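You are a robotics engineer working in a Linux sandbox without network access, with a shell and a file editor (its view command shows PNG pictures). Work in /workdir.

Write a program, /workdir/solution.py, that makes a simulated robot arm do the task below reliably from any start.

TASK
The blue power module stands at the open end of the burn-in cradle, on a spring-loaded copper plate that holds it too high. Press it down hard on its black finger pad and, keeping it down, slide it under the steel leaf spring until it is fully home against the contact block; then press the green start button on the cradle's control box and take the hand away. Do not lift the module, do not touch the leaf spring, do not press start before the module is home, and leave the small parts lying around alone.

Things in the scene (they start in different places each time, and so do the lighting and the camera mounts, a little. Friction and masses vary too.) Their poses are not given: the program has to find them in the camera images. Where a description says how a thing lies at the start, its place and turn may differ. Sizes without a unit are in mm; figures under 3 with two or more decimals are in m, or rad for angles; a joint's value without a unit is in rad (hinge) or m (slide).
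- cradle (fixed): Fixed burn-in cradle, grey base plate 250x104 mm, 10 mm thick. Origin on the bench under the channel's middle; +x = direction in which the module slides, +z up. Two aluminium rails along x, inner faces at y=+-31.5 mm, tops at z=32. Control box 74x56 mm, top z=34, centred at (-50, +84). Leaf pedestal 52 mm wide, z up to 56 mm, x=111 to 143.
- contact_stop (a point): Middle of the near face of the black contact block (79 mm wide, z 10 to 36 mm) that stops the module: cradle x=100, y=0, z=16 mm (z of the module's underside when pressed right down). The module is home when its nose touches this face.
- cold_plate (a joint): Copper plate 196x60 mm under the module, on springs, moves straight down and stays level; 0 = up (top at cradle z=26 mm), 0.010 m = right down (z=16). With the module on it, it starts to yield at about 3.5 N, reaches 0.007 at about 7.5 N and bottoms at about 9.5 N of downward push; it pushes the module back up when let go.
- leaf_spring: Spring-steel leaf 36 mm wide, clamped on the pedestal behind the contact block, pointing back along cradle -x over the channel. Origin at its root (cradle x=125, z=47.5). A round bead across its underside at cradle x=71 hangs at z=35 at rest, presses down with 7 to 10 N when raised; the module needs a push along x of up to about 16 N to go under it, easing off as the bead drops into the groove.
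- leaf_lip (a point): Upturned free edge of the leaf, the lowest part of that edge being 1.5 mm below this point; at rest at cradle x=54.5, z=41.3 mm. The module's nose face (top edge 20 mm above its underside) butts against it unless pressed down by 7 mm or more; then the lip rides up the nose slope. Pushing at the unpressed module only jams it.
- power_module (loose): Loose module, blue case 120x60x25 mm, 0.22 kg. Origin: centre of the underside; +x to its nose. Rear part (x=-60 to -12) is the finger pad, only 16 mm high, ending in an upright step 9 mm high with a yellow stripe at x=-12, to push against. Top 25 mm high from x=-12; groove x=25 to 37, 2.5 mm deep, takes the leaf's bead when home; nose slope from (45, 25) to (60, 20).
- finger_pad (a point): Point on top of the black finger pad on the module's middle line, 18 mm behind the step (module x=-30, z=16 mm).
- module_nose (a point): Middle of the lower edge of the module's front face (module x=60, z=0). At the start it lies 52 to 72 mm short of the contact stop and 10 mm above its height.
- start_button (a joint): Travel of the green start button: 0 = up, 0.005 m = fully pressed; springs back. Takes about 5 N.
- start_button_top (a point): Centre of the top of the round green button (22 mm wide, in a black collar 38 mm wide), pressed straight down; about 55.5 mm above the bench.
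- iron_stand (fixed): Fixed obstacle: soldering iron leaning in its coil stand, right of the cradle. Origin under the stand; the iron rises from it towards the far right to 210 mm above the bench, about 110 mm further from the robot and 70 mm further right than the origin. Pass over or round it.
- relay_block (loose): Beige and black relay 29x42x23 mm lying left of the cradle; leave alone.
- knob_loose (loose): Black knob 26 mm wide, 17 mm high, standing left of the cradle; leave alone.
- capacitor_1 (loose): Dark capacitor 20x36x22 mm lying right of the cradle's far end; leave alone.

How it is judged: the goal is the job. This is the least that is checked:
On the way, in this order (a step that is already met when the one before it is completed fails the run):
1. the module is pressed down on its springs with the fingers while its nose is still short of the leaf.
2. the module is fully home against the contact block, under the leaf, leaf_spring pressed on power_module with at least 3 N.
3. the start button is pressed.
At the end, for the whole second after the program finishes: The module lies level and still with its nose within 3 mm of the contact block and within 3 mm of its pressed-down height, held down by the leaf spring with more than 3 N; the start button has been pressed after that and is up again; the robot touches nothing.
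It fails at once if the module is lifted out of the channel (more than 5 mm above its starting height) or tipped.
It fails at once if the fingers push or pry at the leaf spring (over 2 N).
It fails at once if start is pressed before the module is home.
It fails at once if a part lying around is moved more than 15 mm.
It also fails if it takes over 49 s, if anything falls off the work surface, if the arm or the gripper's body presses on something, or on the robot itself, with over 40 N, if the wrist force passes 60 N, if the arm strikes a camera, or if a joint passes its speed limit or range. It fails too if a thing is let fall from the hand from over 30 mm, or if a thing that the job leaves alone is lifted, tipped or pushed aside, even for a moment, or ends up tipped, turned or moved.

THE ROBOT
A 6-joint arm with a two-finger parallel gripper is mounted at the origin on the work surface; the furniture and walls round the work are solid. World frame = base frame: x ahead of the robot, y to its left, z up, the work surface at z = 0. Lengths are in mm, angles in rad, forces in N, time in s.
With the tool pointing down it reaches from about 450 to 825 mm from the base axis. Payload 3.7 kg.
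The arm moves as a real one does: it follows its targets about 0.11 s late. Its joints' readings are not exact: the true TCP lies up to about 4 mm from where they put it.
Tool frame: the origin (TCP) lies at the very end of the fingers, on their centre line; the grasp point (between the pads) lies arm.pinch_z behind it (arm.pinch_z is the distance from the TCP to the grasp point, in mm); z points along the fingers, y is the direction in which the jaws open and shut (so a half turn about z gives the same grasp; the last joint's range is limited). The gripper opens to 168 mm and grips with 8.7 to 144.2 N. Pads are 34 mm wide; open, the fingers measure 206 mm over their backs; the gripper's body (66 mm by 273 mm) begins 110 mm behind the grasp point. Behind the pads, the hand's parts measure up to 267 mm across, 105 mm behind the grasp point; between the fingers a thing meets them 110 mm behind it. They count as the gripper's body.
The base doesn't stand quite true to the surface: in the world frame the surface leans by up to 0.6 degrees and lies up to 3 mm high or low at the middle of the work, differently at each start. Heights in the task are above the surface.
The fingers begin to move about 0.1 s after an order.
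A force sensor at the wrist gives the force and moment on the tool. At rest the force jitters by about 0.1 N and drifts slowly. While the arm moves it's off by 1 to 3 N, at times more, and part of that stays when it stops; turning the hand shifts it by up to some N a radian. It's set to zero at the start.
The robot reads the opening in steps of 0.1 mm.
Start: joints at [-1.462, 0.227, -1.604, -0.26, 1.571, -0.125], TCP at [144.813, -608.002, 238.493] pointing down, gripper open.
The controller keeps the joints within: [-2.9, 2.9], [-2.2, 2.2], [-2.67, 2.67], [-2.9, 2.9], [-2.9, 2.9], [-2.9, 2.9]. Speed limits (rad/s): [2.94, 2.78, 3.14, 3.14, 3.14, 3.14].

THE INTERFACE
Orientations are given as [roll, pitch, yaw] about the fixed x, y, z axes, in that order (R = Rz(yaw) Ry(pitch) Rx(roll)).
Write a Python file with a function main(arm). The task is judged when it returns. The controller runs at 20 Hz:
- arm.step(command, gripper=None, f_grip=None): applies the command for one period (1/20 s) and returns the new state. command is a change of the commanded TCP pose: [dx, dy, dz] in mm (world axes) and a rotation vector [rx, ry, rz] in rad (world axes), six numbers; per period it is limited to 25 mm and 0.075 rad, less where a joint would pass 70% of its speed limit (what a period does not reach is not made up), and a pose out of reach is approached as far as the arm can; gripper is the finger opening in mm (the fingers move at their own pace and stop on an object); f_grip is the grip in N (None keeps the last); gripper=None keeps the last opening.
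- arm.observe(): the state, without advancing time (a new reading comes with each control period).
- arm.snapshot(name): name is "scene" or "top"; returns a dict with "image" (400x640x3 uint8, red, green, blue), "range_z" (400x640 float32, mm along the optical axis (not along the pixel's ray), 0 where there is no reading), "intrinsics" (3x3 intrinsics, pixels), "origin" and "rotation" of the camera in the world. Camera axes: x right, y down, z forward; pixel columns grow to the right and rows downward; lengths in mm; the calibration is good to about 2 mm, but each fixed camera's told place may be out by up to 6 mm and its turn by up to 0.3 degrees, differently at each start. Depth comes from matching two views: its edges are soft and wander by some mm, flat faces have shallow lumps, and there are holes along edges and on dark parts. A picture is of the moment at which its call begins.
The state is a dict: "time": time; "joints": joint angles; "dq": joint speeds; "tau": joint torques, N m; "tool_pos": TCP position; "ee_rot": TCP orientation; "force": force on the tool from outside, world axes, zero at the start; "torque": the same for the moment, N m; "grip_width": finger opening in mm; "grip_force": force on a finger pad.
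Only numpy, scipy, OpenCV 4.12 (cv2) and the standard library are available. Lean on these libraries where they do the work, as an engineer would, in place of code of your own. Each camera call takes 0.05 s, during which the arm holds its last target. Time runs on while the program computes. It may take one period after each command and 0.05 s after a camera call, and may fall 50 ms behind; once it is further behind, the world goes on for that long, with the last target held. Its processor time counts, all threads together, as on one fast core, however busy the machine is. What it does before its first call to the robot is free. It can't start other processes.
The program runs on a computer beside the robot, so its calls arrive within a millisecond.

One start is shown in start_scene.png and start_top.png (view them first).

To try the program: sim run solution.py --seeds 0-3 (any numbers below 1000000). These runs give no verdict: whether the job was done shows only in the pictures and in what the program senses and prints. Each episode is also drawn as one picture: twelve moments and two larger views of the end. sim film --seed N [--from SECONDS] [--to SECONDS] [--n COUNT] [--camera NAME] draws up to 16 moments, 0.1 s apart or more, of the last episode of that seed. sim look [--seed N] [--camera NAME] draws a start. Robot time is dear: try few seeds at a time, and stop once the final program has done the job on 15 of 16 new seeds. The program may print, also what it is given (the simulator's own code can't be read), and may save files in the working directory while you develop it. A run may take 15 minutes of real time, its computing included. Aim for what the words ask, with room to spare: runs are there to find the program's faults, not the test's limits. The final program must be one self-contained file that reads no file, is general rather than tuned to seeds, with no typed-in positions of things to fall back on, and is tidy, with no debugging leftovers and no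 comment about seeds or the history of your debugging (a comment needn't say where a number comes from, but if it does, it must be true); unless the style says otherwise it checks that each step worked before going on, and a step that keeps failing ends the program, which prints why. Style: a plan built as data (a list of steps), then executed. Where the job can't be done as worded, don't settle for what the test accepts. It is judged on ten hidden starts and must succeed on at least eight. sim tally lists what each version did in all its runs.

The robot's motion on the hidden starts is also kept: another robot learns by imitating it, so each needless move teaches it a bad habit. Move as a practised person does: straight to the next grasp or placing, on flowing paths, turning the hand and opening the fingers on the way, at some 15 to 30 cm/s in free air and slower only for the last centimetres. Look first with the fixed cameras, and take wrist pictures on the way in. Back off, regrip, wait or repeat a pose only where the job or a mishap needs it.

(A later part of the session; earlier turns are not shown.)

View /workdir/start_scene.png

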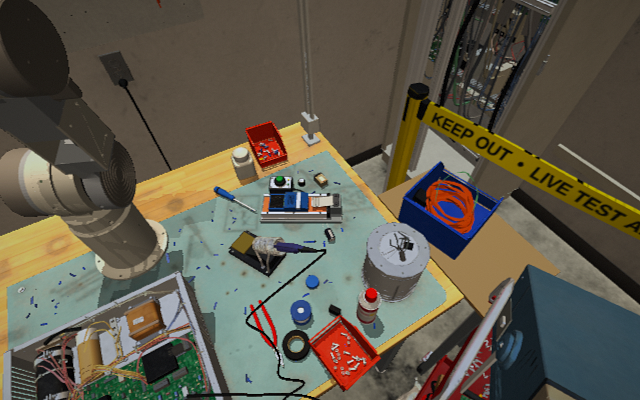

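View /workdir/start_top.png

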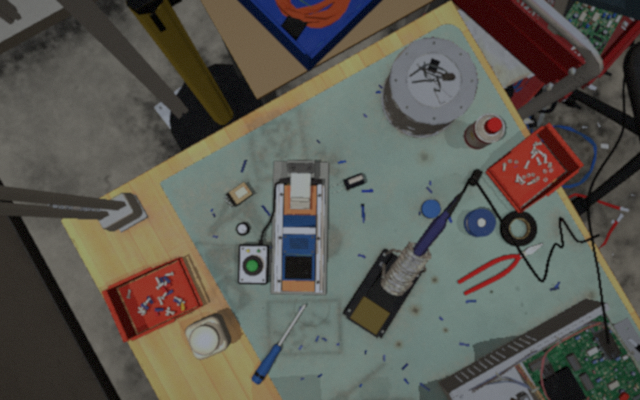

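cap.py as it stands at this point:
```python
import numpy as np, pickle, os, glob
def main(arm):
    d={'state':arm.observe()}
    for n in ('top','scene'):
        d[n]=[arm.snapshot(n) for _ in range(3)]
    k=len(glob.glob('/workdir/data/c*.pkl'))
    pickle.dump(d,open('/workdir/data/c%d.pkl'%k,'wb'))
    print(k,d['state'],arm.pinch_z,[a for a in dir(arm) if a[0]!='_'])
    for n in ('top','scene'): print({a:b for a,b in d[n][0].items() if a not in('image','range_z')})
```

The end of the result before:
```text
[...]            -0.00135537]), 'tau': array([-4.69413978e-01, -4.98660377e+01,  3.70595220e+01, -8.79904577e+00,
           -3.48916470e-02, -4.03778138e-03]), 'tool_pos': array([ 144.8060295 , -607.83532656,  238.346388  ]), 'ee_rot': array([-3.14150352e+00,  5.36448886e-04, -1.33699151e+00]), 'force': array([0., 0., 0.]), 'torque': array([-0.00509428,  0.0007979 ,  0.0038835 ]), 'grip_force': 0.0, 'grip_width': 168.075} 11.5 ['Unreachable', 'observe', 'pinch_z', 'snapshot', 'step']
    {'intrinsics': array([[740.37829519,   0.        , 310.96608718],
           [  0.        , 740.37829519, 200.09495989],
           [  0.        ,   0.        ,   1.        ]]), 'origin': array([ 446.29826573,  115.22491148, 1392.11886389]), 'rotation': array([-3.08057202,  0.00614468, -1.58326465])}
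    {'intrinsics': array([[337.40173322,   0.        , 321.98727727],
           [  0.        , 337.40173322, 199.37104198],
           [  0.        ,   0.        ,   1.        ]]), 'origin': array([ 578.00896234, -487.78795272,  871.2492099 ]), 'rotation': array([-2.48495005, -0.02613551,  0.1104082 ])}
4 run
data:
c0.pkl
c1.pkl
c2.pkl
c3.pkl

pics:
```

```bash
cd /workdir; cat > v.py <<'E'
import numpy as np,pickle,cv2
from scipy.spatial.transform import Rotation as R
def cloud(s):
    K=s['intrinsics'];z=s['range_z'];v,u=np.mgrid[:400,:640]
    p=np.dstack([(u-K[0,2])/K[0,0]*z,(v-K[1,2])/K[1,1]*z,z])
    return p@R.from_euler('xyz',s['rotation']).as_matrix().T+s['origin']
rows=[]
for cam in('top','scene'):
  rows=[]
  for k in range(4):
    d=pickle.load(open(f'data/c{k}.pkl','rb'));s=d[cam][0]
    P=cloud(s);h=cv2.applyColorMap(np.clip((P[...,2]+10)*255/75,0,255).astype('u1'),cv2.COLORMAP_TURBO);h[s['range_z']==0]=0
    sl=np.s_[130:330,200:380] if cam=='top' else np.s_[150:250,250:360]
    f=3 if cam=='top' else 5
    rows.append(np.vstack([cv2.resize(x[sl],None,fx=f,fy=f,interpolation=cv2.INTER_NEAREST) for x in(s['image'][...,::-1],h)]))
  cv2.imwrite(f'pics/{cam}.png',np.hstack(rows))
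E
python3 v.py
```

View /workdir/pics/top.png

View /workdir/pics/scene.png

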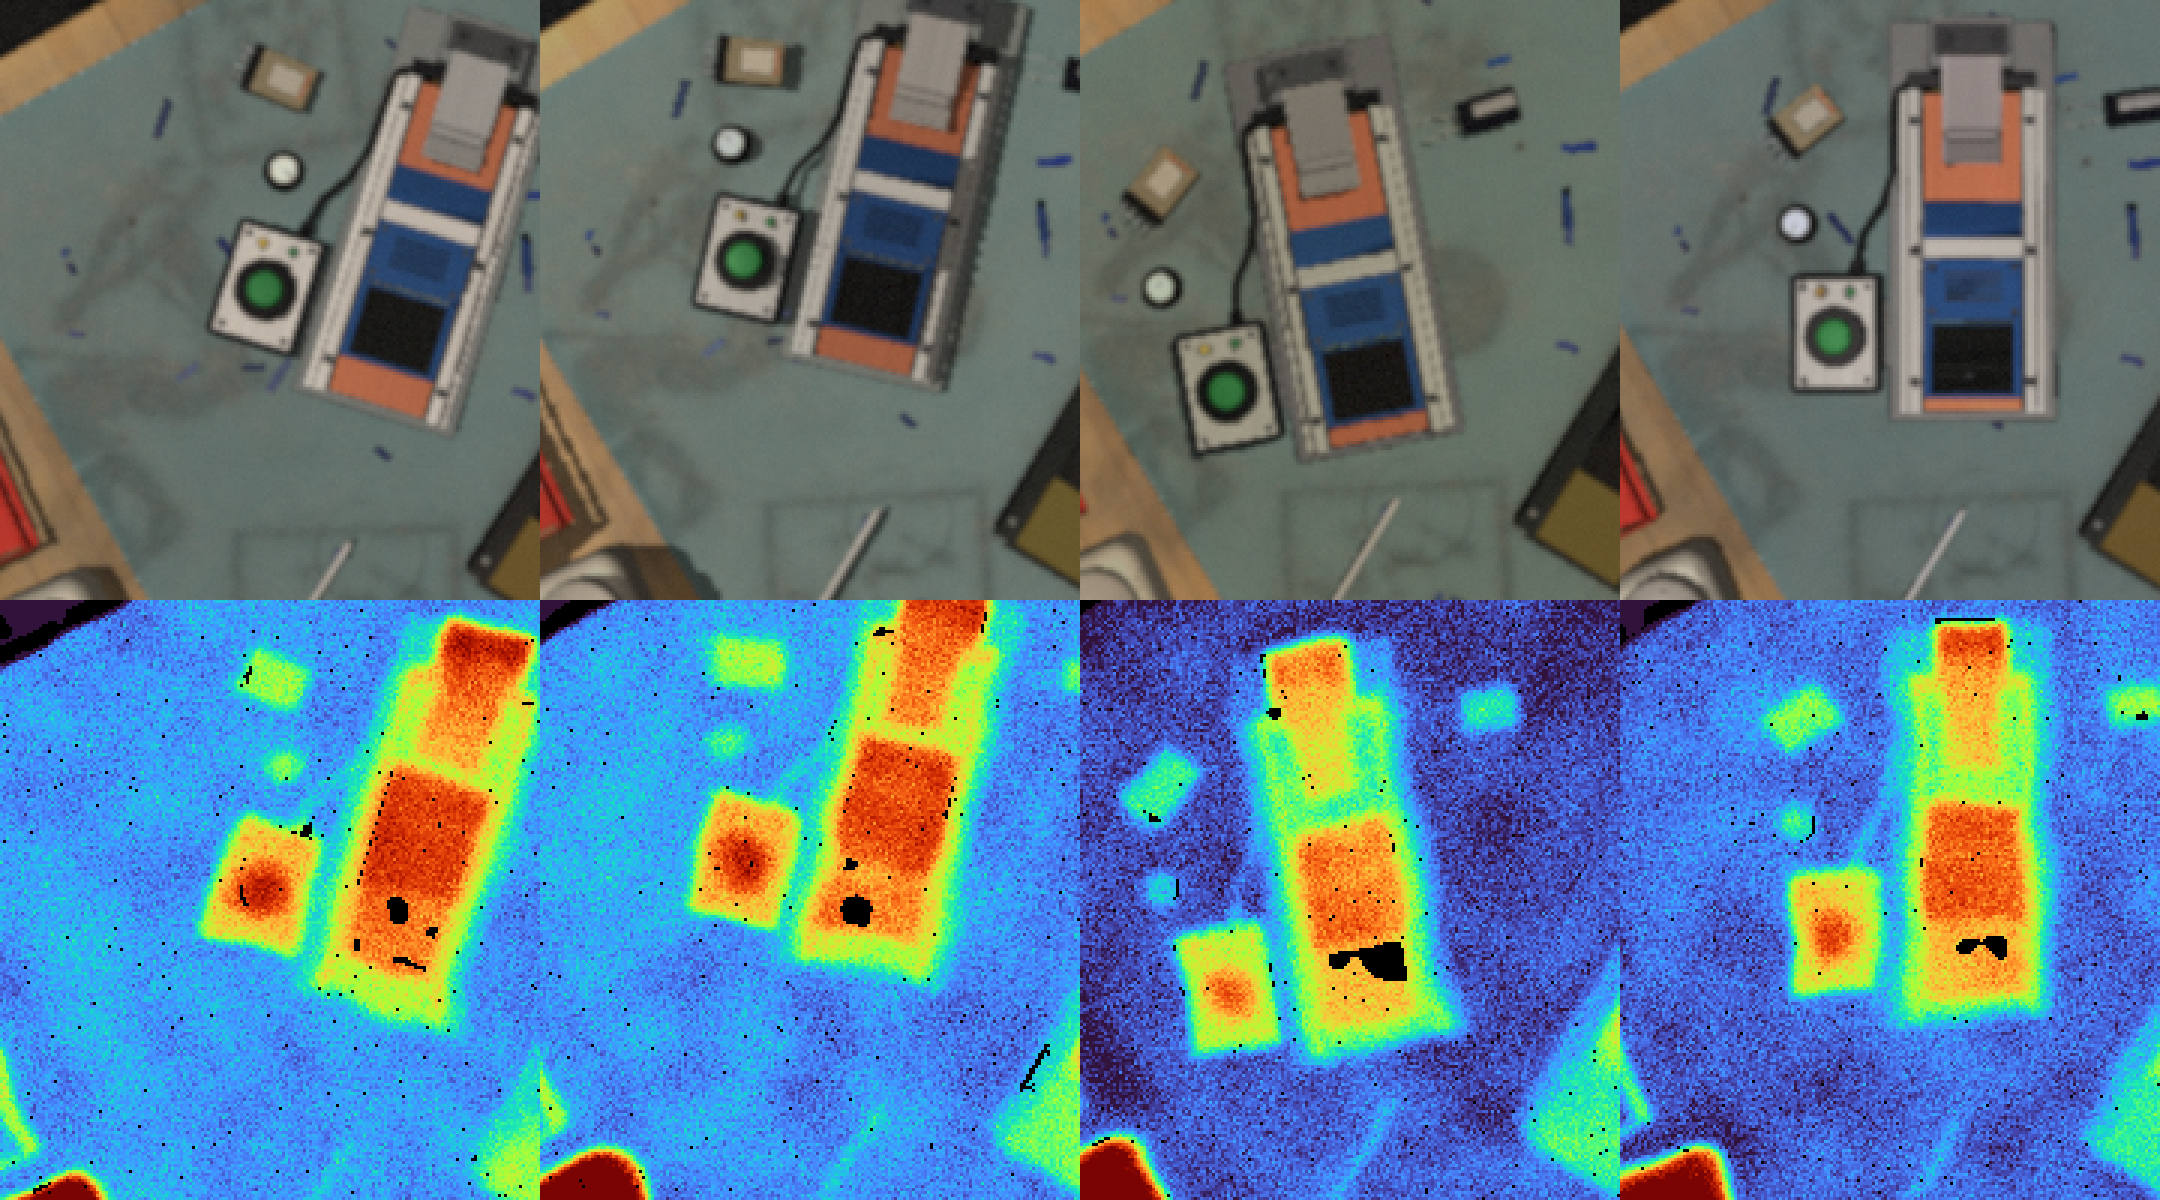

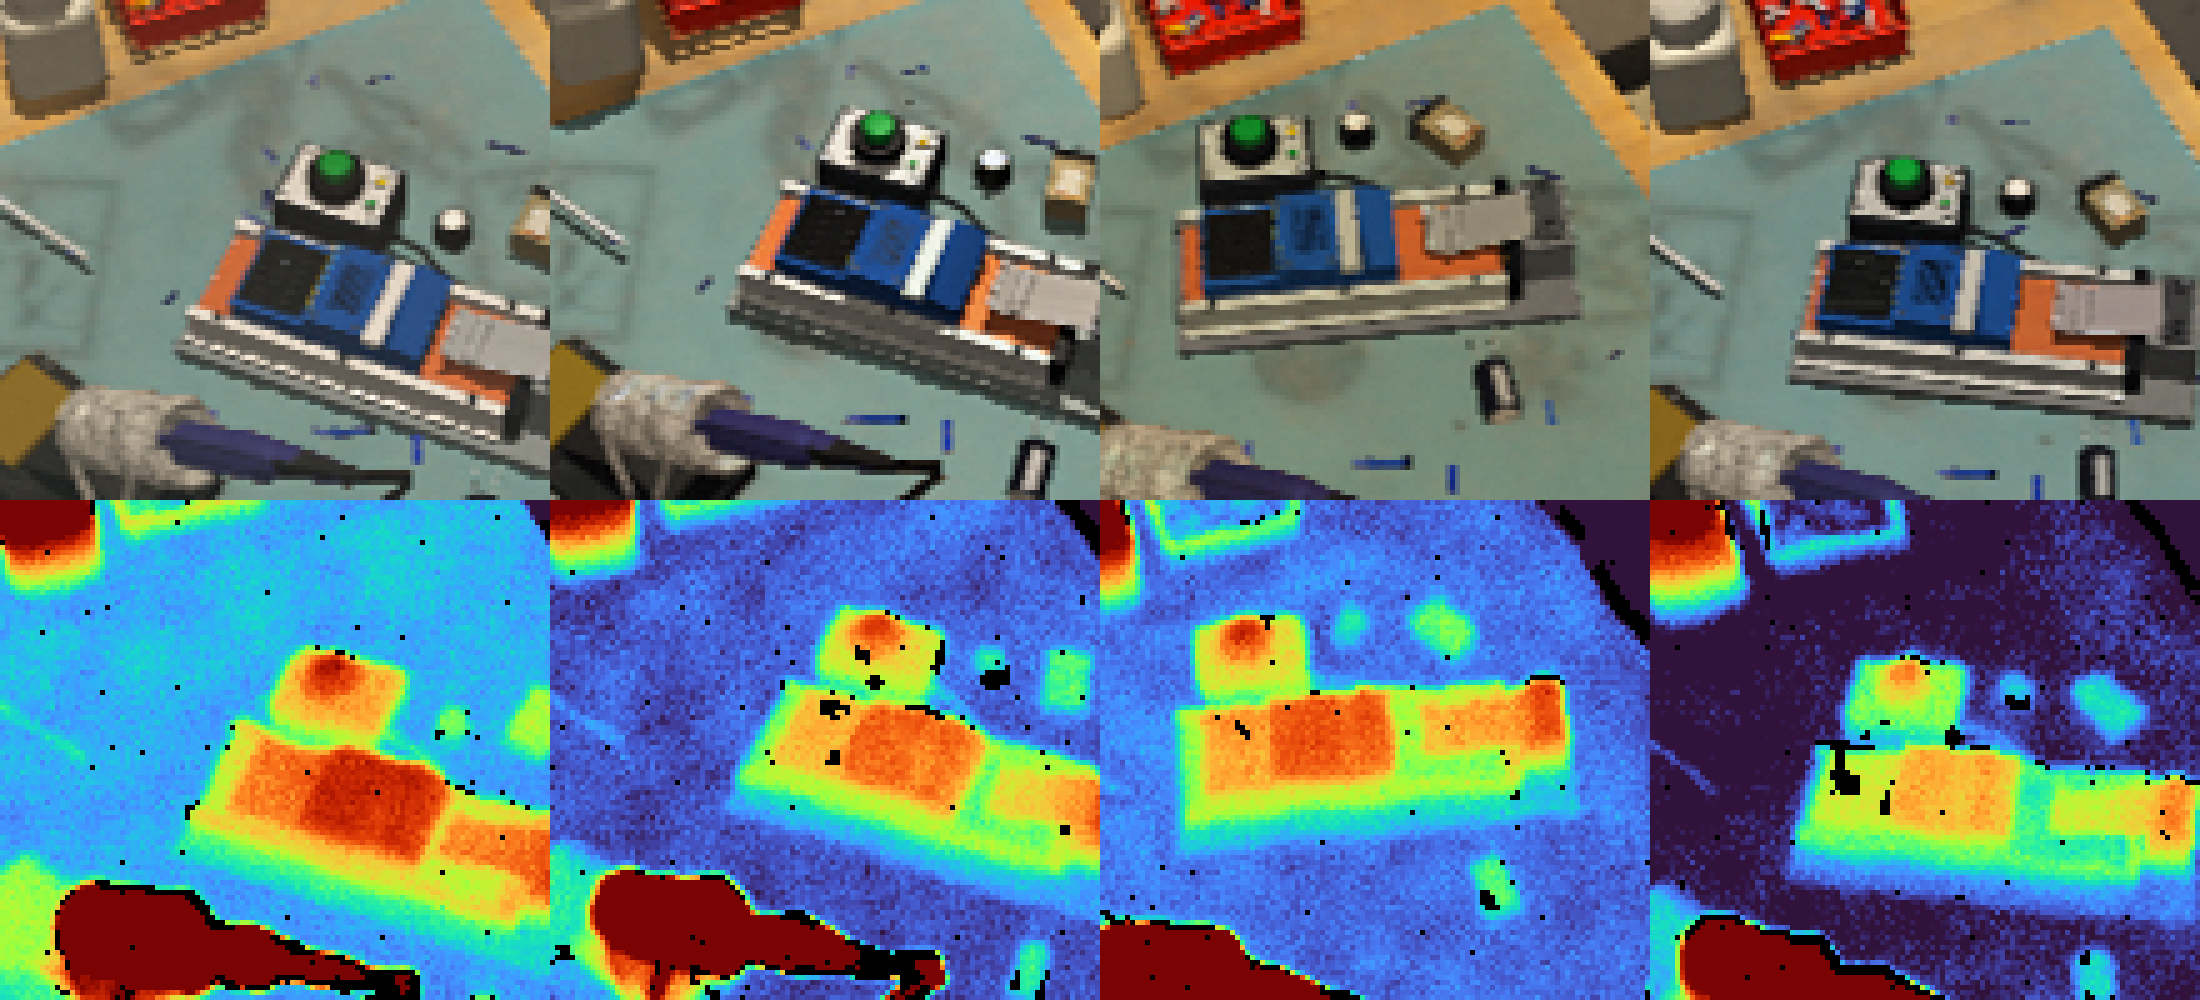

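```bash
cd /workdir; cat > v2.py <<'E'
import numpy as np,pickle,cv2
from scipy.spatial.transform import Rotation as R
def cloud(s):
    K=s['intrinsics'];z=s['range_z'];v,u=np.mgrid[:400,:640]
    p=np.dstack([(u-K[0,2])/K[0,0]*z,(v-K[1,2])/K[1,1]*z,z])
    return p@R.from_euler('xyz',s['rotation']).as_matrix().T+s['origin']
def ortho(s,h,c=(500,150),f=3):
    j,i=np.mgrid[:330*f,:240*f]/f
    P=np.dstack([c[0]+165-j,c[1]+120-i,0*i+h])
    q=(P-s['origin'])@R.from_euler('xyz',s['rotation']).as_matrix()@s['intrinsics'].T
    return cv2.remap(s['image'][...,::-1].copy(),(q[...,0]/q[...,2]).astype('f4'),(q[...,1]/q[...,2]).astype('f4'),cv2.INTER_CUBIC)
o=[]
for k in range(4):
    d=pickle.load(open(f'data/c{k}.pkl','rb'))
    for cam in('top','scene'):
        s=d[cam][0];P=cloud(s);hsv=cv2.cvtColor(s['image'],cv2.COLOR_RGB2HSV)
        g=(hsv[...,0]>50)&(hsv[...,0]<80)&(hsv[...,1]>120)&(hsv[...,2]>60)&(P[...,1]>100)&(P[...,1]<400)&(P[...,2]>30)&(P[...,2]<80)&(s['range_z']>0)
        print(k,cam,g.sum(),np.median(P[g],0))
    if k==3: o=[ortho(d['top'][0],45,(430,140)),ortho(d['scene'][0],45,(430,140))]
cv2.imwrite('pics/o.png',np.hstack(o))
H=np.zeros((300,250))
for cam in('top','scene'):
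    P=cloud(d[cam][0])[d[cam][0]['range_z']>0]
    i=((P[:,1]+800)/5).astype(int);j=((P[:,0]+200)/5).astype(int);m=(i>=0)&(i<300)&(j>=0)&(j<250)
    np.maximum.at(H,(i[m],j[m]),P[m,2])
im=cv2.applyColorMap(np.clip(H*255/300,0,255).astype('u1'),cv2.COLORMAP_TURBO);im=cv2.resize(im,None,fx=3,fy=3,interpolation=0)
for r in(450,625):cv2.circle(im,(120,480),int(r*.6),(255,255,255))
cv2.imwrite('pics/h.png',im[::-1])
E
python3 v2.py; sim look --seed 0 --camera foo; ls pics
```

View /workdir/pics/o.png

View /workdir/pics/h.png

```text
0 top 113 [502.31140236 176.75095951  57.08618519]
0 scene 32 [496.05264969 180.10075796  56.32007932]
1 top 93 [506.05285403 201.93450695  58.060965  ]
1 scene 32 [498.64040079 206.91962677  51.71257132]
2 top 119 [411.66170319 232.51306769  47.00760896]
2 scene 34 [418.59504479 222.5328584   52.41888263]
3 top 99 [453.40972882 195.63856419  51.29407826]
3 scene 31 [454.18695314 200.60739608  44.32141621]
h.png
o.png
scene.png
top.png
refused: cameras: scene, top
```

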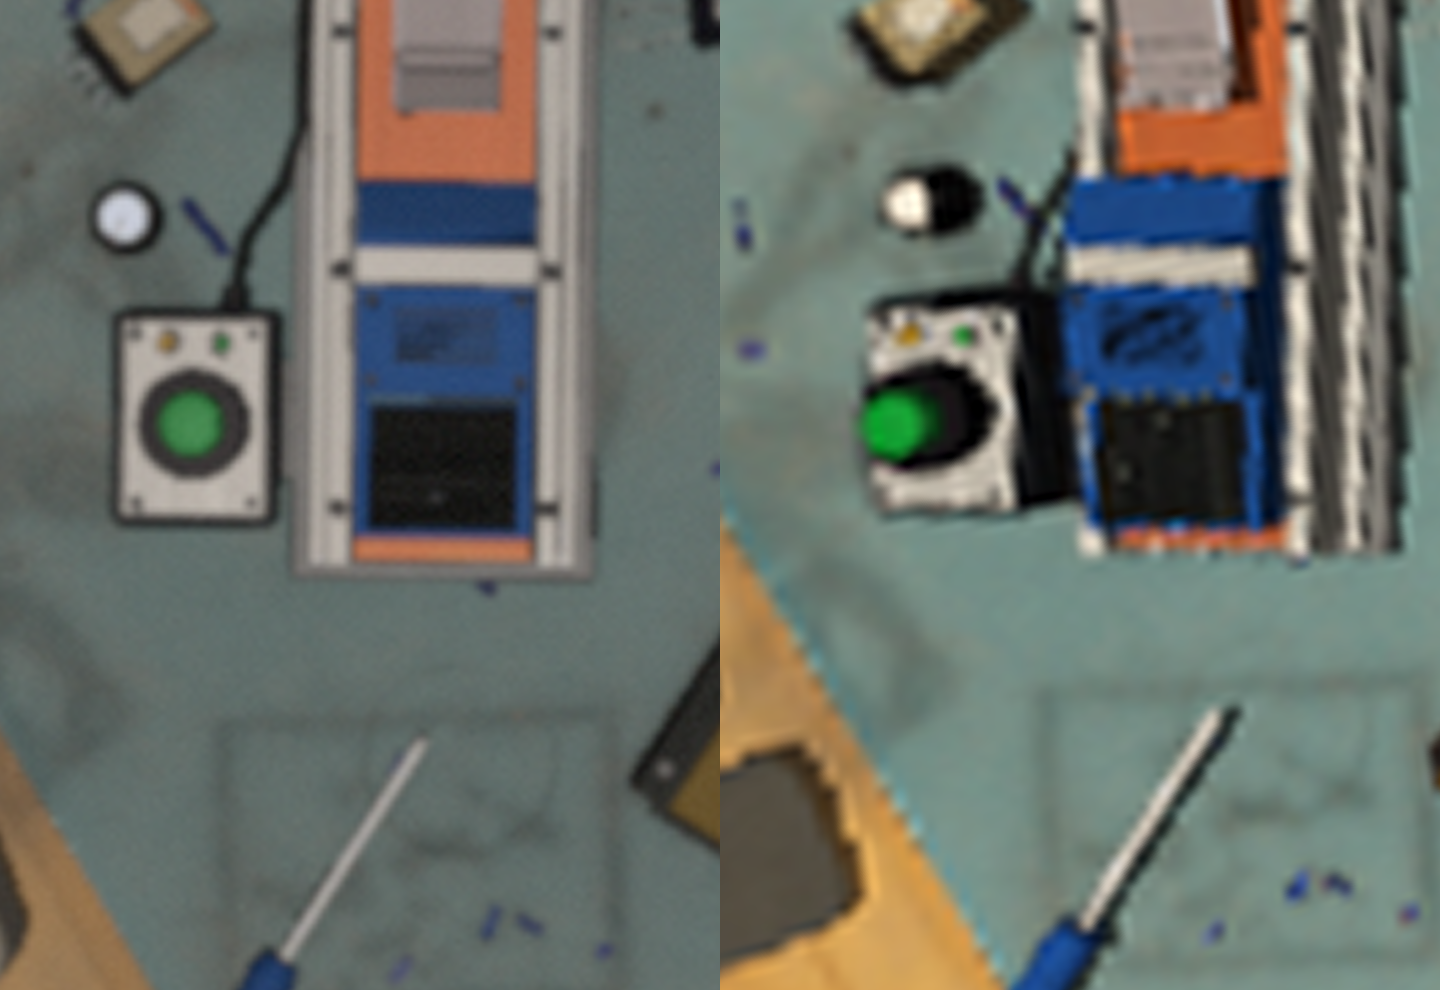

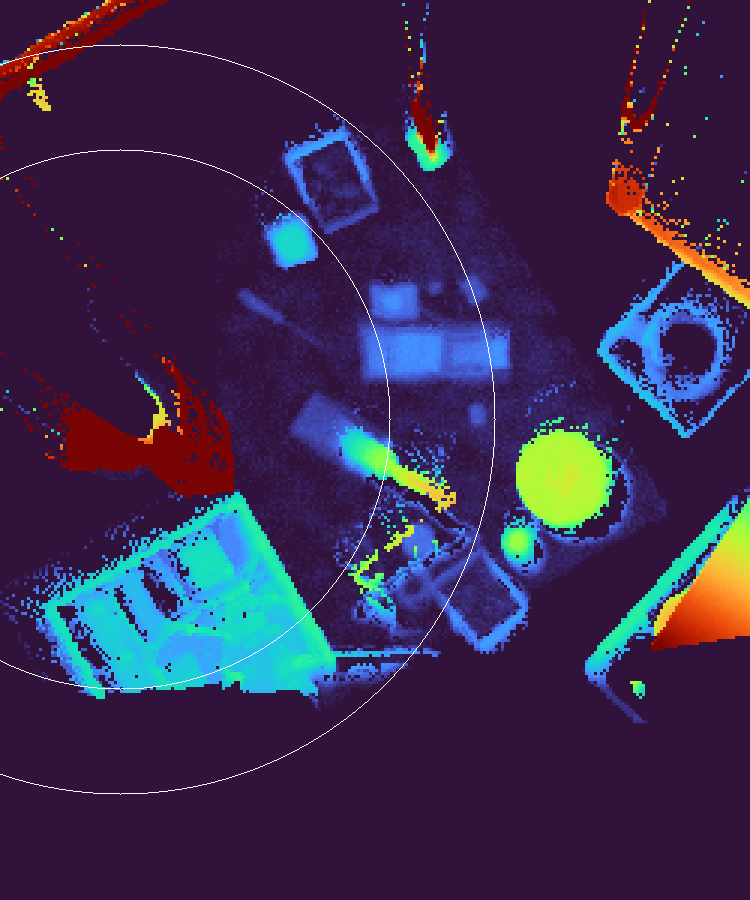

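```bash
cd /workdir; cat > part1.py <<'E'
"""Seat the power module in the burn-in cradle and press start.

Both fixed cameras locate the cradle; the shut fingers then press the module down, slide it
home and press the button, each by feel. Lengths are in mm, forces in N, angles in rad.
"""
from dataclasses import dataclass

import cv2
import numpy as np
from scipy import ndimage, optimize
from scipy.spatial.transform import Rotation

DT = 0.05
UP = np.array([0.0, 0.0, 1.0])

# Cradle frame: x along the channel, heights above the bench.
STOP_X = 100.0
PLATE_Z = 26.0
PLATE_TRAVEL = 10.0
BOX_CENTRE = np.array([-50.0, 84.0, 0.0])
BUTTON_Z = 55.5
IRON_Z = 210.0
# Module frame: origin in the middle of the underside.
NOSE_X = 60.0
STEP_X = -12.0
PAD_Z = 16.0
HOME_X = STOP_X - NOSE_X


class StepFailed(Exception):
    """A step did not have its intended result."""


# ---------------------------------------------------------------- vision

def edge(channel, start, end, z, brighter):
    """Point pairs across a level edge; `channel` is brighter on the side `brighter` points to."""
    line = np.linspace((*start, z), (*end, z), 12)
    across = 2.0 * np.array([*brighter, 0.0])
    return channel, line + across, line - across


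PAD_EDGES = [
    edge("blue", (-54, 24.5), (-18, 24.5), PAD_Z, (0, 1)),
    edge("blue", (-54, -24.5), (-18, -24.5), PAD_Z, (0, -1)),
    edge("blue", (-57, -20), (-57, 20), PAD_Z, (-1, 0)),
    edge("blue", (STEP_X, -20), (STEP_X, 20), 25, (1, 0)),
]
GROOVE_EDGES = [
    edge("light", (25, -25), (25, 25), 25, (1, 0)),
    edge("light", (37, -25), (37, 25), 25, (-1, 0)),
]
SIDE_EDGES = [
    edge("blue", (-55, 30), (-15, 30), PAD_Z, (0, -1)),
    edge("blue", (-55, -30), (-15, -30), PAD_Z, (0, 1)),
    edge("blue", (-8, 30), (20, 30), 25, (0, -1)),
    edge("blue", (-8, -30), (20, -30), 25, (0, 1)),
]
PLATE_EDGES = [
    edge("copper", (52, 30), (94, 30), PLATE_Z, (0, -1)),
    edge("copper", (52, -30), (94, -30), PLATE_Z, (0, 1)),
    edge("copper", (-98, -25), (-98, 25), PLATE_Z, (1, 0)),
    edge("copper", (54.5, -15), (54.5, 15), 41.3, (-1, 0)),  # the leaf's lip
]


def turn(yaw):
    c, s = np.cos(yaw), np.sin(yaw)
    return np.array([[c, -s, 0.0], [s, c, 0.0], [0.0, 0.0, 1.0]])


def best_fit(score, first_steps):
    """The small correction that maximises `score`, searched from zero."""
    simplex = np.vstack([np.zeros(len(first_steps)), np.diag(first_steps)])
    result = optimize.minimize(lambda p: -score(p), simplex[0], method="Nelder-Mead",
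                               options=dict(initial_simplex=simplex, xatol=0.1, fatol=0.1))
    return result.x


class View:
    """One picture, with the colour channels that the edge models use."""

    def __init__(self, shot):
        self.image, self.depth = shot["image"], shot["range_z"]
        self.lens, self.origin = shot["intrinsics"], shot["origin"]
        self.axes = Rotation.from_euler("xyz", shot["rotation"]).as_matrix()
        red, green, blue = cv2.split(self.image.astype(np.float32))
        self.channels = {"blue": blue - red, "copper": red - green, "light": 0.4 * red}

    def rays(self, mask):
        """World directions of the masked pixels, scaled to unit depth."""
        rows, cols = np.nonzero(mask)
        pixels = np.column_stack([cols, rows, np.ones(len(rows))])
        return pixels @ (self.axes @ np.linalg.inv(self.lens)).T

    def points(self, mask):
        mask = mask & (self.depth > 0)
        return self.origin + self.rays(mask) * self.depth[mask][:, None]

    def coloured(self, low, high):
        return cv2.inRange(cv2.cvtColor(self.image, cv2.COLOR_RGB2HSV), low, high) > 0

    def pixels(self, points):
        p = (points - self.origin) @ self.axes @ self.lens.T
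        return np.array([p[:, 1], p[:, 0]]) / p[:, 2]

    def contrast(self, edges, origin, yaw):
        """Contrast across each model edge, with the model put at this pose."""
        axes = turn(yaw).T
        result = []
        for channel, bright, dark in edges:
            at = self.pixels(origin + np.vstack([bright, dark]) @ axes)
            values = ndimage.map_coordinates(self.channels[channel], at, order=1)
            result.append(values[:len(bright)].mean() - values[len(bright):].mean())
        return np.array(result)

    def bench_height(self, centre):
        """Height of the bench under `centre`, as this camera measures it."""
        mask = np.zeros(self.depth.shape, bool)
        mask[::2, ::2] = True
        p = self.points(mask) - [centre[0], centre[1], 0.0]
        p = p[(np.hypot(p[:, 0], p[:, 1]) < 190) & (np.abs(p[:, 2]) < 25)]
        basis = np.column_stack([np.ones(len(p)), p[:, :2]])
        plane = np.array([np.median(p[:, 2]), 0.0, 0.0])
        for band in (6.0, 4.0, 4.0):
            flat = np.abs(basis @ plane - p[:, 2]) < band
            plane = np.linalg.lstsq(basis[flat], p[flat, 2], rcond=None)[0]
        return plane[0]

    def blobs(self, mask, lowest, highest, min_area):
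        """Centres of the mask's patches of at least `min_area` mm2 that lie between two heights."""
        count, labels, stats, _ = cv2.connectedComponentsWithStats((mask & (self.depth > 0)).view(np.uint8))
        found = []
        for label in np.nonzero(stats[1:count, cv2.CC_STAT_AREA] >= 12)[0] + 1:
            patch = labels == label
            centre = np.median(self.points(patch), axis=0)
            area = patch.sum() * (np.median(self.depth[patch]) / self.lens[0, 0]) ** 2
            if lowest < centre[2] < highest and area >= min_area:
                found.append(centre)
        return found


@dataclass
class Layout:
    origin: np.ndarray    # of the cradle, in the world
    yaw: float
    module_x: float       # of the module's origin at the start, in the cradle frame
    button: np.ndarray    # top of the button, in the cradle frame
    scene_origin: np.ndarray = None  # the cradle's origin as the scene camera sees it

    def world(self, point):
        return self.origin + turn(self.yaw) @ point

    @property
    def along(self):
        return turn(self.yaw)[:, 0]

    @property
    def across(self):
        return turn(self.yaw)[:, 1]


GREEN = ((50, 110, 45), (85, 255, 255))
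BLUE = ((98, 110, 35), (122, 255, 255))
COPPER = ((3, 105, 60), (16, 255, 255))


def rough_poses(top):
    """Rough cradle poses: one for each green button with a blue and copper channel beside it."""
    channel = np.vstack([top.points(top.coloured(*colour)) for colour in (BLUE, COPPER)])
    channel = channel[(channel[:, 2] > 12) & (channel[:, 2] < 68)]
    for button in top.blobs(top.coloured(*GREEN), 35, 75, 150):
        near = channel[np.linalg.norm(channel - button, axis=1) < 200] - button

        def inside(yaw):
            p = near @ turn(yaw) + BOX_CENTRE
            return np.count_nonzero((np.abs(p[:, 0]) < STOP_X) & (np.abs(p[:, 1]) < 30))

        yaw = max(np.radians(np.arange(-180, 180, 2)), key=inside)
        yield inside(yaw), button, yaw


def fit_top(top):
    """The layout as the top camera sees it."""
    count, button, yaw = max(rough_poses(top), key=lambda pose: pose[0], default=(0, None, 0.0))
    if count < 500:
        raise StepFailed("no cradle in the top picture")
    origin = button - turn(yaw) @ BOX_CENTRE
    origin[2] = top.bench_height(origin)
    module = PAD_EDGES + GROOVE_EDGES + SIDE_EDGES
    module_x = max(np.arange(-42.0, 0.0), key=lambda x: top.contrast(
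        PAD_EDGES + GROOVE_EDGES, origin + turn(yaw) @ [x, 0, PLATE_Z], yaw).sum())

    def corrected(p):
        return Layout(origin + turn(yaw) @ [p[0], p[1], 0], yaw + p[2] / 100, module_x + p[3] - p[0], None)

    def contrasts(p):
        at = corrected(p)
        return np.concatenate([top.contrast(PLATE_EDGES, at.origin, at.yaw),
                               top.contrast(module, at.world([at.module_x, 0, PLATE_Z]), at.yaw)])

    fit = best_fit(lambda p: contrasts(p).sum(), [2.0, 2.0, 2.0, 2.0])
    layout = corrected(fit)
    if np.median(contrasts(fit)) < 8 or not 46 < HOME_X - layout.module_x < 78:
        raise StepFailed("the top picture does not show the module at the cradle's open end")
    ray = button - top.origin
    button = top.origin + ray * (origin[2] + BUTTON_Z - top.origin[2]) / ray[2]
    layout.button = (button - layout.origin) @ turn(layout.yaw)
    return layout


def match_module(view, edges, guess, yaw, directions, reach):
    """Shift of the module from `guess` along two directions, and the contrast it matches with."""
    def score(shift):
        return view.contrast(edges, guess + shift @ directions, yaw).sum()

    grid = np.stack(np.meshgrid(*[np.arange(-r, r + 1, 3.0) for r in reach]), -1).reshape(-1, 2)
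    rough = max(grid, key=score)
    shift = rough + best_fit(lambda p: score(rough + p), [1.5, 1.5])
    return shift, score(shift) / len(edges)


def find_layout(top, scene):
    """Shape and turn from the top camera; the place is the mean of both cameras' opinions."""
    layout = fit_top(top)
    origin = np.array([*layout.origin[:2], scene.bench_height(layout.origin)])
    level = np.array([layout.along, layout.across])
    guess = origin + turn(layout.yaw) @ [layout.module_x, 0, PLATE_Z]
    shift, contrast = match_module(scene, PAD_EDGES + GROOVE_EDGES, guess, layout.yaw, level, (21, 21))
    if contrast < 8:
        raise StepFailed("the scene camera does not see the module where the top camera does")
    layout.scene_origin = origin + shift @ level
    layout.origin = (layout.origin + layout.scene_origin) / 2
    layout.origin[2] /= 2  # the bench is known to lie near z = 0
    return layout
E
cat > t1.py <<'E'
import pickle,time,glob,sys,importlib
S=importlib.import_module(sys.argv[1]);import numpy as np,cv2
np.set_printoptions(precision=1,suppress=True)
ims=[]
for f in sorted(glob.glob('data/c*.pkl')):
  d=pickle.load(open(f,'rb'))
  for i in range(len(d['top'])):
    t=time.process_time();top,sc=S.View(d['top'][i]),S.View(d['scene'][i]);L=S.find_layout(top,sc);t=time.process_time()-t
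    T=S.fit_top(top)
    print(f,'%.2f'%t,T.origin,L.scene_origin,'%.2f %.1f'%(np.degrees(L.yaw),L.module_x),L.button,top.contrast(S.PLATE_EDGES,T.origin,L.yaw),sc.contrast(S.PAD_EDGES+S.GROOVE_EDGES,L.scene_origin+S.turn(L.yaw)@[L.module_x,0,26],L.yaw))
  col=[]
  for v,o,E,w in((top,T.origin,S.PAD_EDGES+S.GROOVE_EDGES+S.SIDE_EDGES,70),(sc,L.scene_origin,S.PAD_EDGES+S.GROOVE_EDGES,42)):
    c=v.pixels(o[None]+[0,15,26])[:,0].astype(int);k=500/(2*w)
    im=cv2.resize(v.image[c[0]-w:c[0]+w,c[1]-w:c[1]+w,::-1],(500,500),interpolation=cv2.INTER_CUBIC)
    for es,off in((E,[L.module_x,0,26]),(S.PLATE_EDGES,[0,0,0])):
      for _,a,b in es:
        for r,q in v.pixels(o+((a+b)/2+off)@S.turn(L.yaw).T).T: cv2.circle(im,(int((q-c[1]+w+.5)*k),int((r-c[0]+w+.5)*k)),1,(0,255,255),-1)
    col.append(im)
  ims.append(np.vstack(col))
cv2.imwrite('pics/fit.png',np.hstack(ims[:4]))
E
OMP_NUM_THREADS=1 python3 t1.py part1
```

View /workdir/pics/fit.png

```text
data/c0.pkl 0.20 [526.8  82.5   4.7] [520.9  84.1   6.1] -17.10 -13.3 [-51.2  82.6  55.5] [53.3 52.5 52.  47.3] [61.2 65.7  7.9 83.2 48.2 53.2]
data/c0.pkl 0.19 [526.9  82.5   4.8] [521.   84.2   6.1] -17.10 -13.4 [-51.2  82.7  55.5] [54.  53.2 52.4 46.8] [61.8 65.1  7.7 82.4 48.6 53.1]
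data/c0.pkl 0.18 [526.9  82.5   4.8] [521.1  84.1   6.2] -17.09 -13.5 [-51.2  82.7  55.5] [53.5 52.8 53.2 45.9] [61.2 65.6  7.2 83.2 48.5 53.2]
data/c1.pkl 0.21 [534.3 109.1   4.4] [527.5 113.5  -2.7] -14.90 -18.0 [-51.7  83.5  55.5] [47.6 45.3 48.1 39.3] [67.3 70.8 -2.5 64.9 49.8 60.3]
data/c1.pkl 0.23 [534.3 109.1   4.3] [527.5 113.5  -2.6] -14.89 -18.1 [-51.3  82.6  55.5] [47.9 45.3 48.5 39.6] [67.8 70.6 -3.7 65.4 50.2 60.7]
data/c1.pkl 0.20 [534.2 109.1   4.3] [527.5 113.5  -2.5] -14.87 -17.9 [-51.6  82.9  55.5] [48.3 45.8 47.4 40.1] [67.6 70.9 -2.5 64.6 49.4 60.2]
data/c2.pkl 0.21 [475.8 158.1  -3.4] [482.9 149.7   0.8] 10.02 -23.2 [-50.2  84.   55.5] [55.  54.9 47.8 41.4] [60.6 64.8 -3.1 47.6 33.8 40.1]
data/c2.pkl 0.22 [475.8 158.1  -3.3] [482.9 149.4   1.1] 10.00 -23.1 [-50.   84.2  55.5] [55.1 55.  46.7 42. ] [60.4 64.2 -3.6 47.4 34.1 40.2]
data/c2.pkl 0.22 [475.8 158.1  -3.3] [482.9 149.2   1.2] 9.99 -23.2 [-50.1  84.   55.5] [55.1 54.7 47.7 42. ] [59.5 65.1 -4.8 47.2 34.2 40.1]
data/c3.pkl 0.21 [504.4 111.4   0.6] [504.6 117.5  -9. ] -0.47 -27.9 [-51.7  83.5  55.5] [58.8 59.2 47.8 49.9] [71.2 74.1 24.4 52.8 36.7 42.7]
data/c3.pkl 0.19 [504.4 111.4   0.1] [504.6 117.5  -8.8] -0.45 -27.8 [-51.7  83.6  55.5] [58.4 59.9 47.6 50.6] [71.8 74.4 23.9 53.3 36.7 42.3]
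data/c3.pkl 0.19 [504.4 111.4   0.3] [504.6 117.6  -9. ] -0.43 -27.9 [-51.7  83.6  55.5] [58.6 60.4 47.7 50.1] [72.1 74.4 21.9 53.6 37.4 43.1]
```

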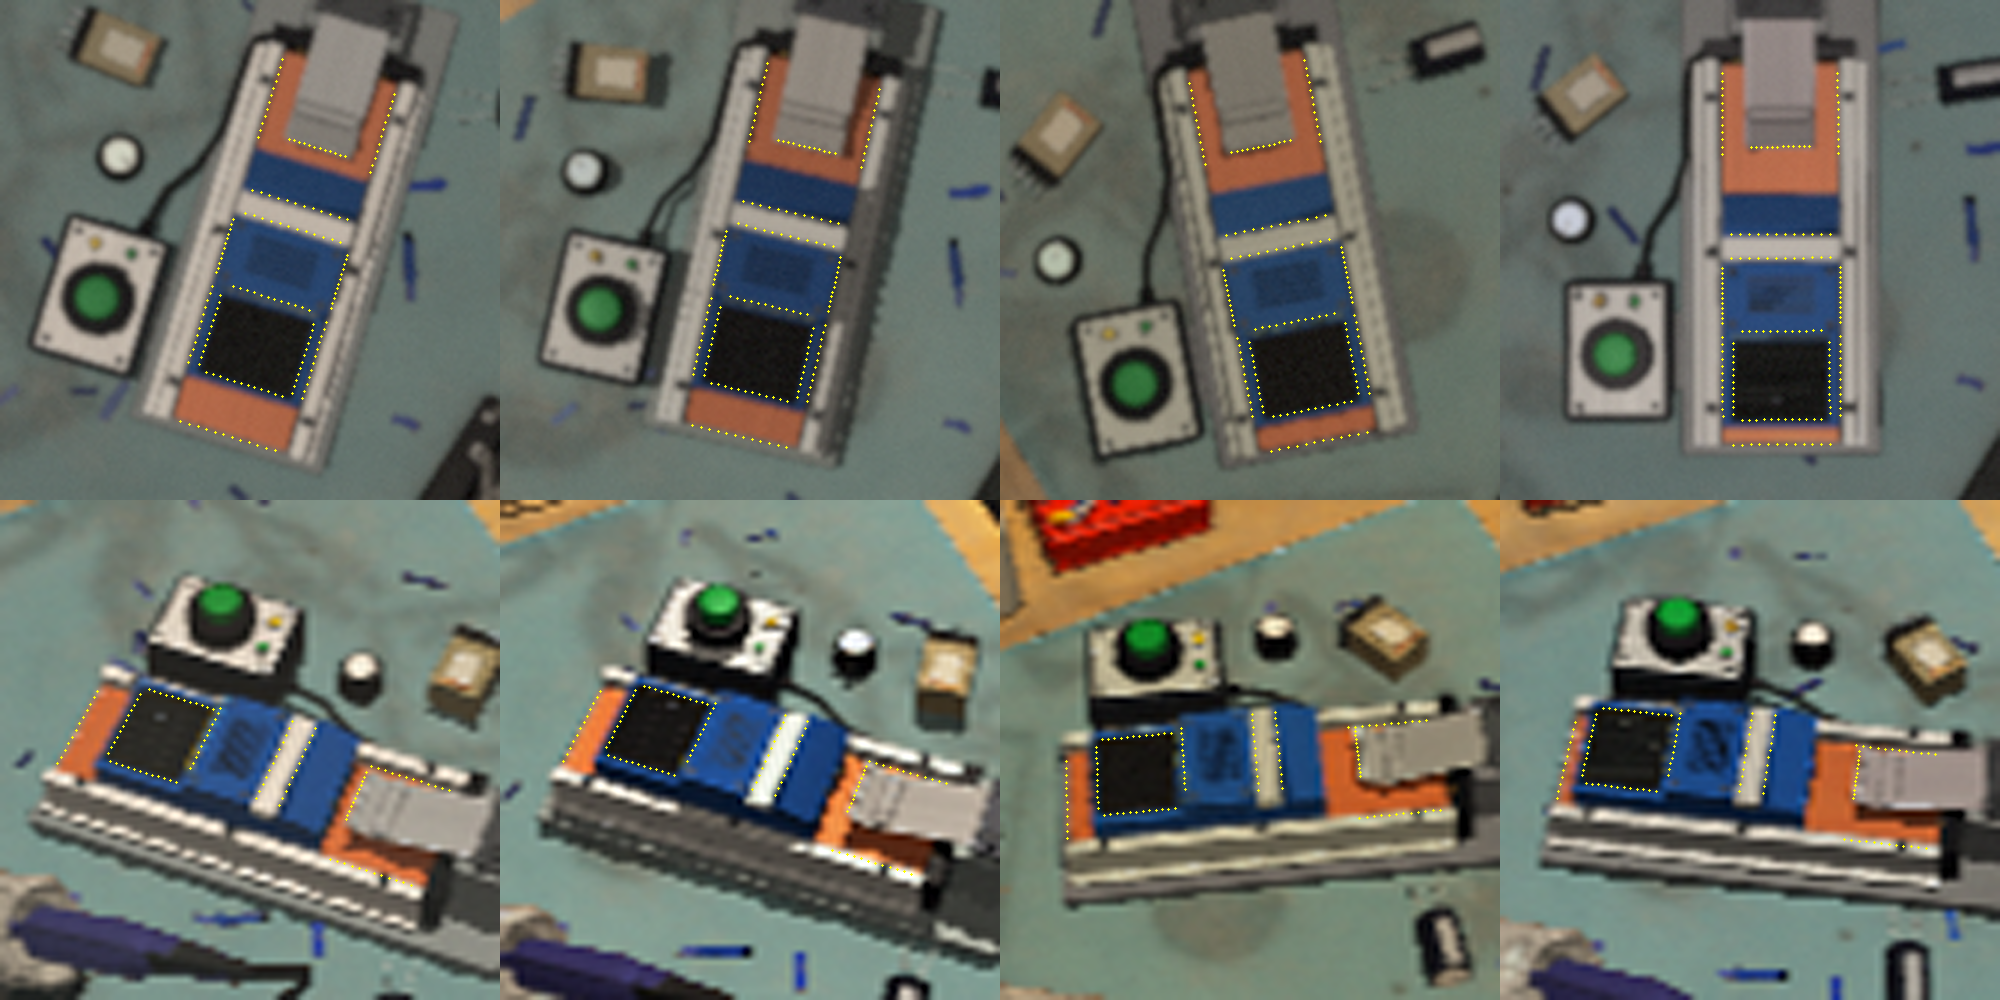

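```bash
cd /workdir; cat > part2.py <<'E'


# ---------------------------------------------------------------- motion

CRUISE_SPEED = 290.0
ACCELERATION = 600.0
FEEL_SPEED = 25.0
FREE_AIR_LIMIT = 15.0   # force that counts as a collision
FINGER_HALF = 19.0      # from the TCP to the back of a shut finger


class Hand:
    """The arm, driven by absolute targets, with a force reading that can be zeroed."""

    def __init__(self, arm):
        self.arm = arm
        self.state = arm.observe()
        self.target = self.position.copy()
        self.attitude = Rotation.from_euler("xyz", self.state["ee_rot"])
        self.bias = np.zeros(3)

    @property
    def position(self):
        return np.asarray(self.state["tool_pos"])

    @property
    def force(self):
        return np.asarray(self.state["force"]) - self.bias

    def zero_force(self):
        self.bias = np.array(self.state["force"])

    def look(self, camera):
        return View(self.arm.snapshot(camera))

    def go(self, target, attitude=None):
        """One control period towards a pose, with the fingers shut."""
        attitude = self.attitude if attitude is None else attitude
        change = np.concatenate([target - self.target, (attitude * self.attitude.inv()).as_rotvec()])
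        self.state = self.arm.step(change, gripper=0.0, f_grip=100.0)
        self.target, self.attitude = np.array(target), attitude

    def drift(self, velocity):
        self.go(self.target + velocity * DT)

    def follow(self, corners, end_speed=0.0, attitude=None):
        """Run along the smooth curve that these control points span, turning on the way."""
        path = smooth_path(np.vstack([self.target, corners]), end_speed)
        start = self.attitude
        swing = np.zeros(3) if attitude is None else (attitude * start.inv()).as_rotvec()
        for tick, point in enumerate(path, 1):
            share = min(1.0, tick / (0.8 * len(path)))
            self.go(point, Rotation.from_rotvec(swing * share ** 2 * (3 - 2 * share)) * start)
            if np.linalg.norm(self.force) > FREE_AIR_LIMIT + 20:
                raise StepFailed("the hand met something on its way")


def smooth_path(corners, end_speed):
    """One point per period along a B-spline, within the speed and acceleration limits."""
    degree = min(3, len(corners) - 1)
    knots = np.pad(np.linspace(0, 1, len(corners) - degree + 1), degree, mode="edge")
    curve = interpolate.BSpline(knots, corners, degree)(np.linspace(0, 1, 300))
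    chords = np.diff(curve, axis=0)
    lengths = np.linalg.norm(chords, axis=1)
    bend = np.linalg.norm(np.diff(chords / lengths[:, None], axis=0), axis=1) / lengths[1:]
    speed = np.minimum(CRUISE_SPEED, np.sqrt(1.5 * ACCELERATION / np.maximum(bend, 1e-9)))
    speed = np.concatenate([[0.0], speed, [end_speed]])
    for i, length in enumerate(lengths):
        speed[i + 1] = min(speed[i + 1], np.sqrt(speed[i] ** 2 + 2 * ACCELERATION * length))
    for i, length in reversed(list(enumerate(lengths))):
        speed[i] = min(speed[i], np.sqrt(speed[i + 1] ** 2 + 2 * ACCELERATION * length))
    times = np.concatenate([[0.0], np.cumsum(2 * lengths / (speed[1:] + speed[:-1]))])
    ticks = np.linspace(0, times[-1], int(np.ceil(times[-1] / DT)) + 1)[1:]
    return interpolate.interp1d(times, curve, axis=0)(ticks)


def main(arm):
    h = Hand(arm)
    L = find_layout(h.look("top"), h.look("scene"))
    print(L)
    goal = L.world([L.module_x + STEP_X - FINGER_HALF - 8, 0, PLATE_Z + PAD_Z + 16])
    a = np.linspace(np.arctan2(h.target[1], h.target[0]), np.arctan2(goal[1], goal[0]), 7)
    r = np.linspace(np.hypot(*h.target[:2]), np.hypot(*goal[:2]), 7)
    c = np.column_stack([r*np.cos(a), r*np.sin(a), np.full(7, IRON_Z + 45)])[1:]
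    h.follow(np.vstack([c, goal + 50*UP, goal]), FEEL_SPEED, Rotation.from_euler("xyz", [np.pi, 0, L.yaw - np.pi/2]))
    for _ in range(4): h.drift(-15*UP)
    h.zero_force()
    h.look("scene")
    for _ in range(80):
        h.drift(-UP*np.clip(2*(14-h.force[2]), -10, 20))
        if h.force[2] > 13: break
    for _ in range(5): h.drift(0*UP)
    h.look("scene")
    for _ in range(150):
        f = h.force
        h.drift(L.along*np.clip(1.5*(32+f@L.along), 0, 30) - UP*np.clip(.3*(14-f[2]), -3, 3))
        if f@L.along < -28: break
    for _ in range(5): h.drift(0*UP)
    h.look("scene")
    b = L.world(L.button) + 14*UP
    p = h.target - 4*L.along
    h.follow([p+2*UP, p + 60*UP, b + 25*UP, b], 15)
    for _ in range(4): h.drift(-15*UP)
    h.zero_force()
    h.look("scene")
    for _ in range(60):
        h.drift(-UP*np.clip(2*(10-h.force[2]), -10, 15))
        if h.force[2] > 9: break
    for _ in range(5): h.drift(0*UP)
    h.look("scene")
    h.follow([h.target + 60*UP])
    for _ in range(3): h.drift(0*UP)
    h.look("scene"); h.look("top")
E
cat > wrap.py <<'E'


import pickle as _p, time as _t, os as _o
_main = main
class _A:
    def __init__(s, a): s.a=a; s.log=[]; s.shots=[]; s.pinch_z=a.pinch_z
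    def observe(s): return s.a.observe()
    def snapshot(s, n):
        x=s.a.snapshot(n); s.shots.append((n,len(s.log),x)); return x
    def step(s, c, **k):
        x=s.a.step(c, **k); s.log.append((np.array(c),x)); return x
def main(arm):
    a=_A(arm)
    try: _main(a)
    finally:
        a.snapshot('scene'); a.snapshot('top')
        n='/workdir/data/r%s.pkl'%_o.urandom(3).hex(); _p.dump((a.log,a.shots),open(n,'wb')); print(n)
E
sed -i 's/from scipy import ndimage/from scipy import interpolate, ndimage/' part1.py
cat part1.py part2.py wrap.py > dev.py; sim run dev.py --seeds 2; ls pics
```

```text
seed 2: stopped at 8.96 s: the force at the wrist passed 60 N (8.96 s, 0.05 s of it while the program computed)
  peaks (forces smoothed over 0.04 s; joint_speed as a share of its limit): {'wrist_N': 60.5, 'joint_speed': 0.35}
  printed:
    Layout(origin=array([5.30874075e+02, 1.11281517e+02, 4.48535716e-01]), yaw=np.float64(-0.2600269407765172), module_x=np.float64(-18.036372717504893), button=array([-51.67514839,  83.53650549,  55.5       ]), scene_origin=array([527.48622909, 113.47739506,  -2.57781328]))
seed 2 drawn, picture: /workdir/pics/film_5_2.png
1 run
film_5_2.png
fit.png
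h.png
o.png
scene.png
top.png
```

View /workdir/pics/film_5_2.png

```bash
cd /workdir; ls data
```

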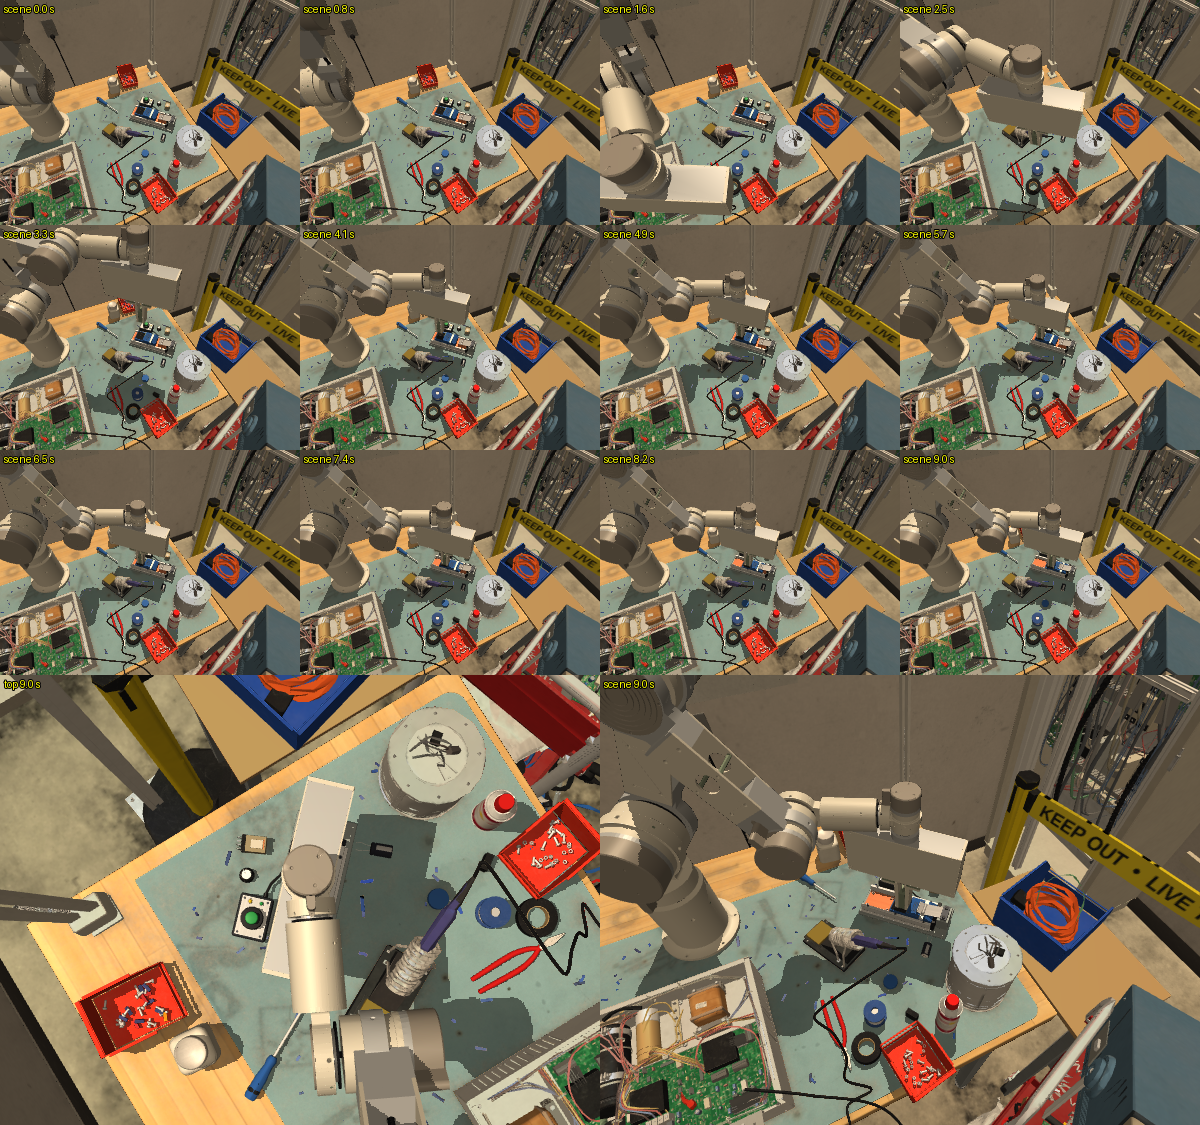

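```text
c0.pkl
c1.pkl
c2.pkl
c3.pkl
```

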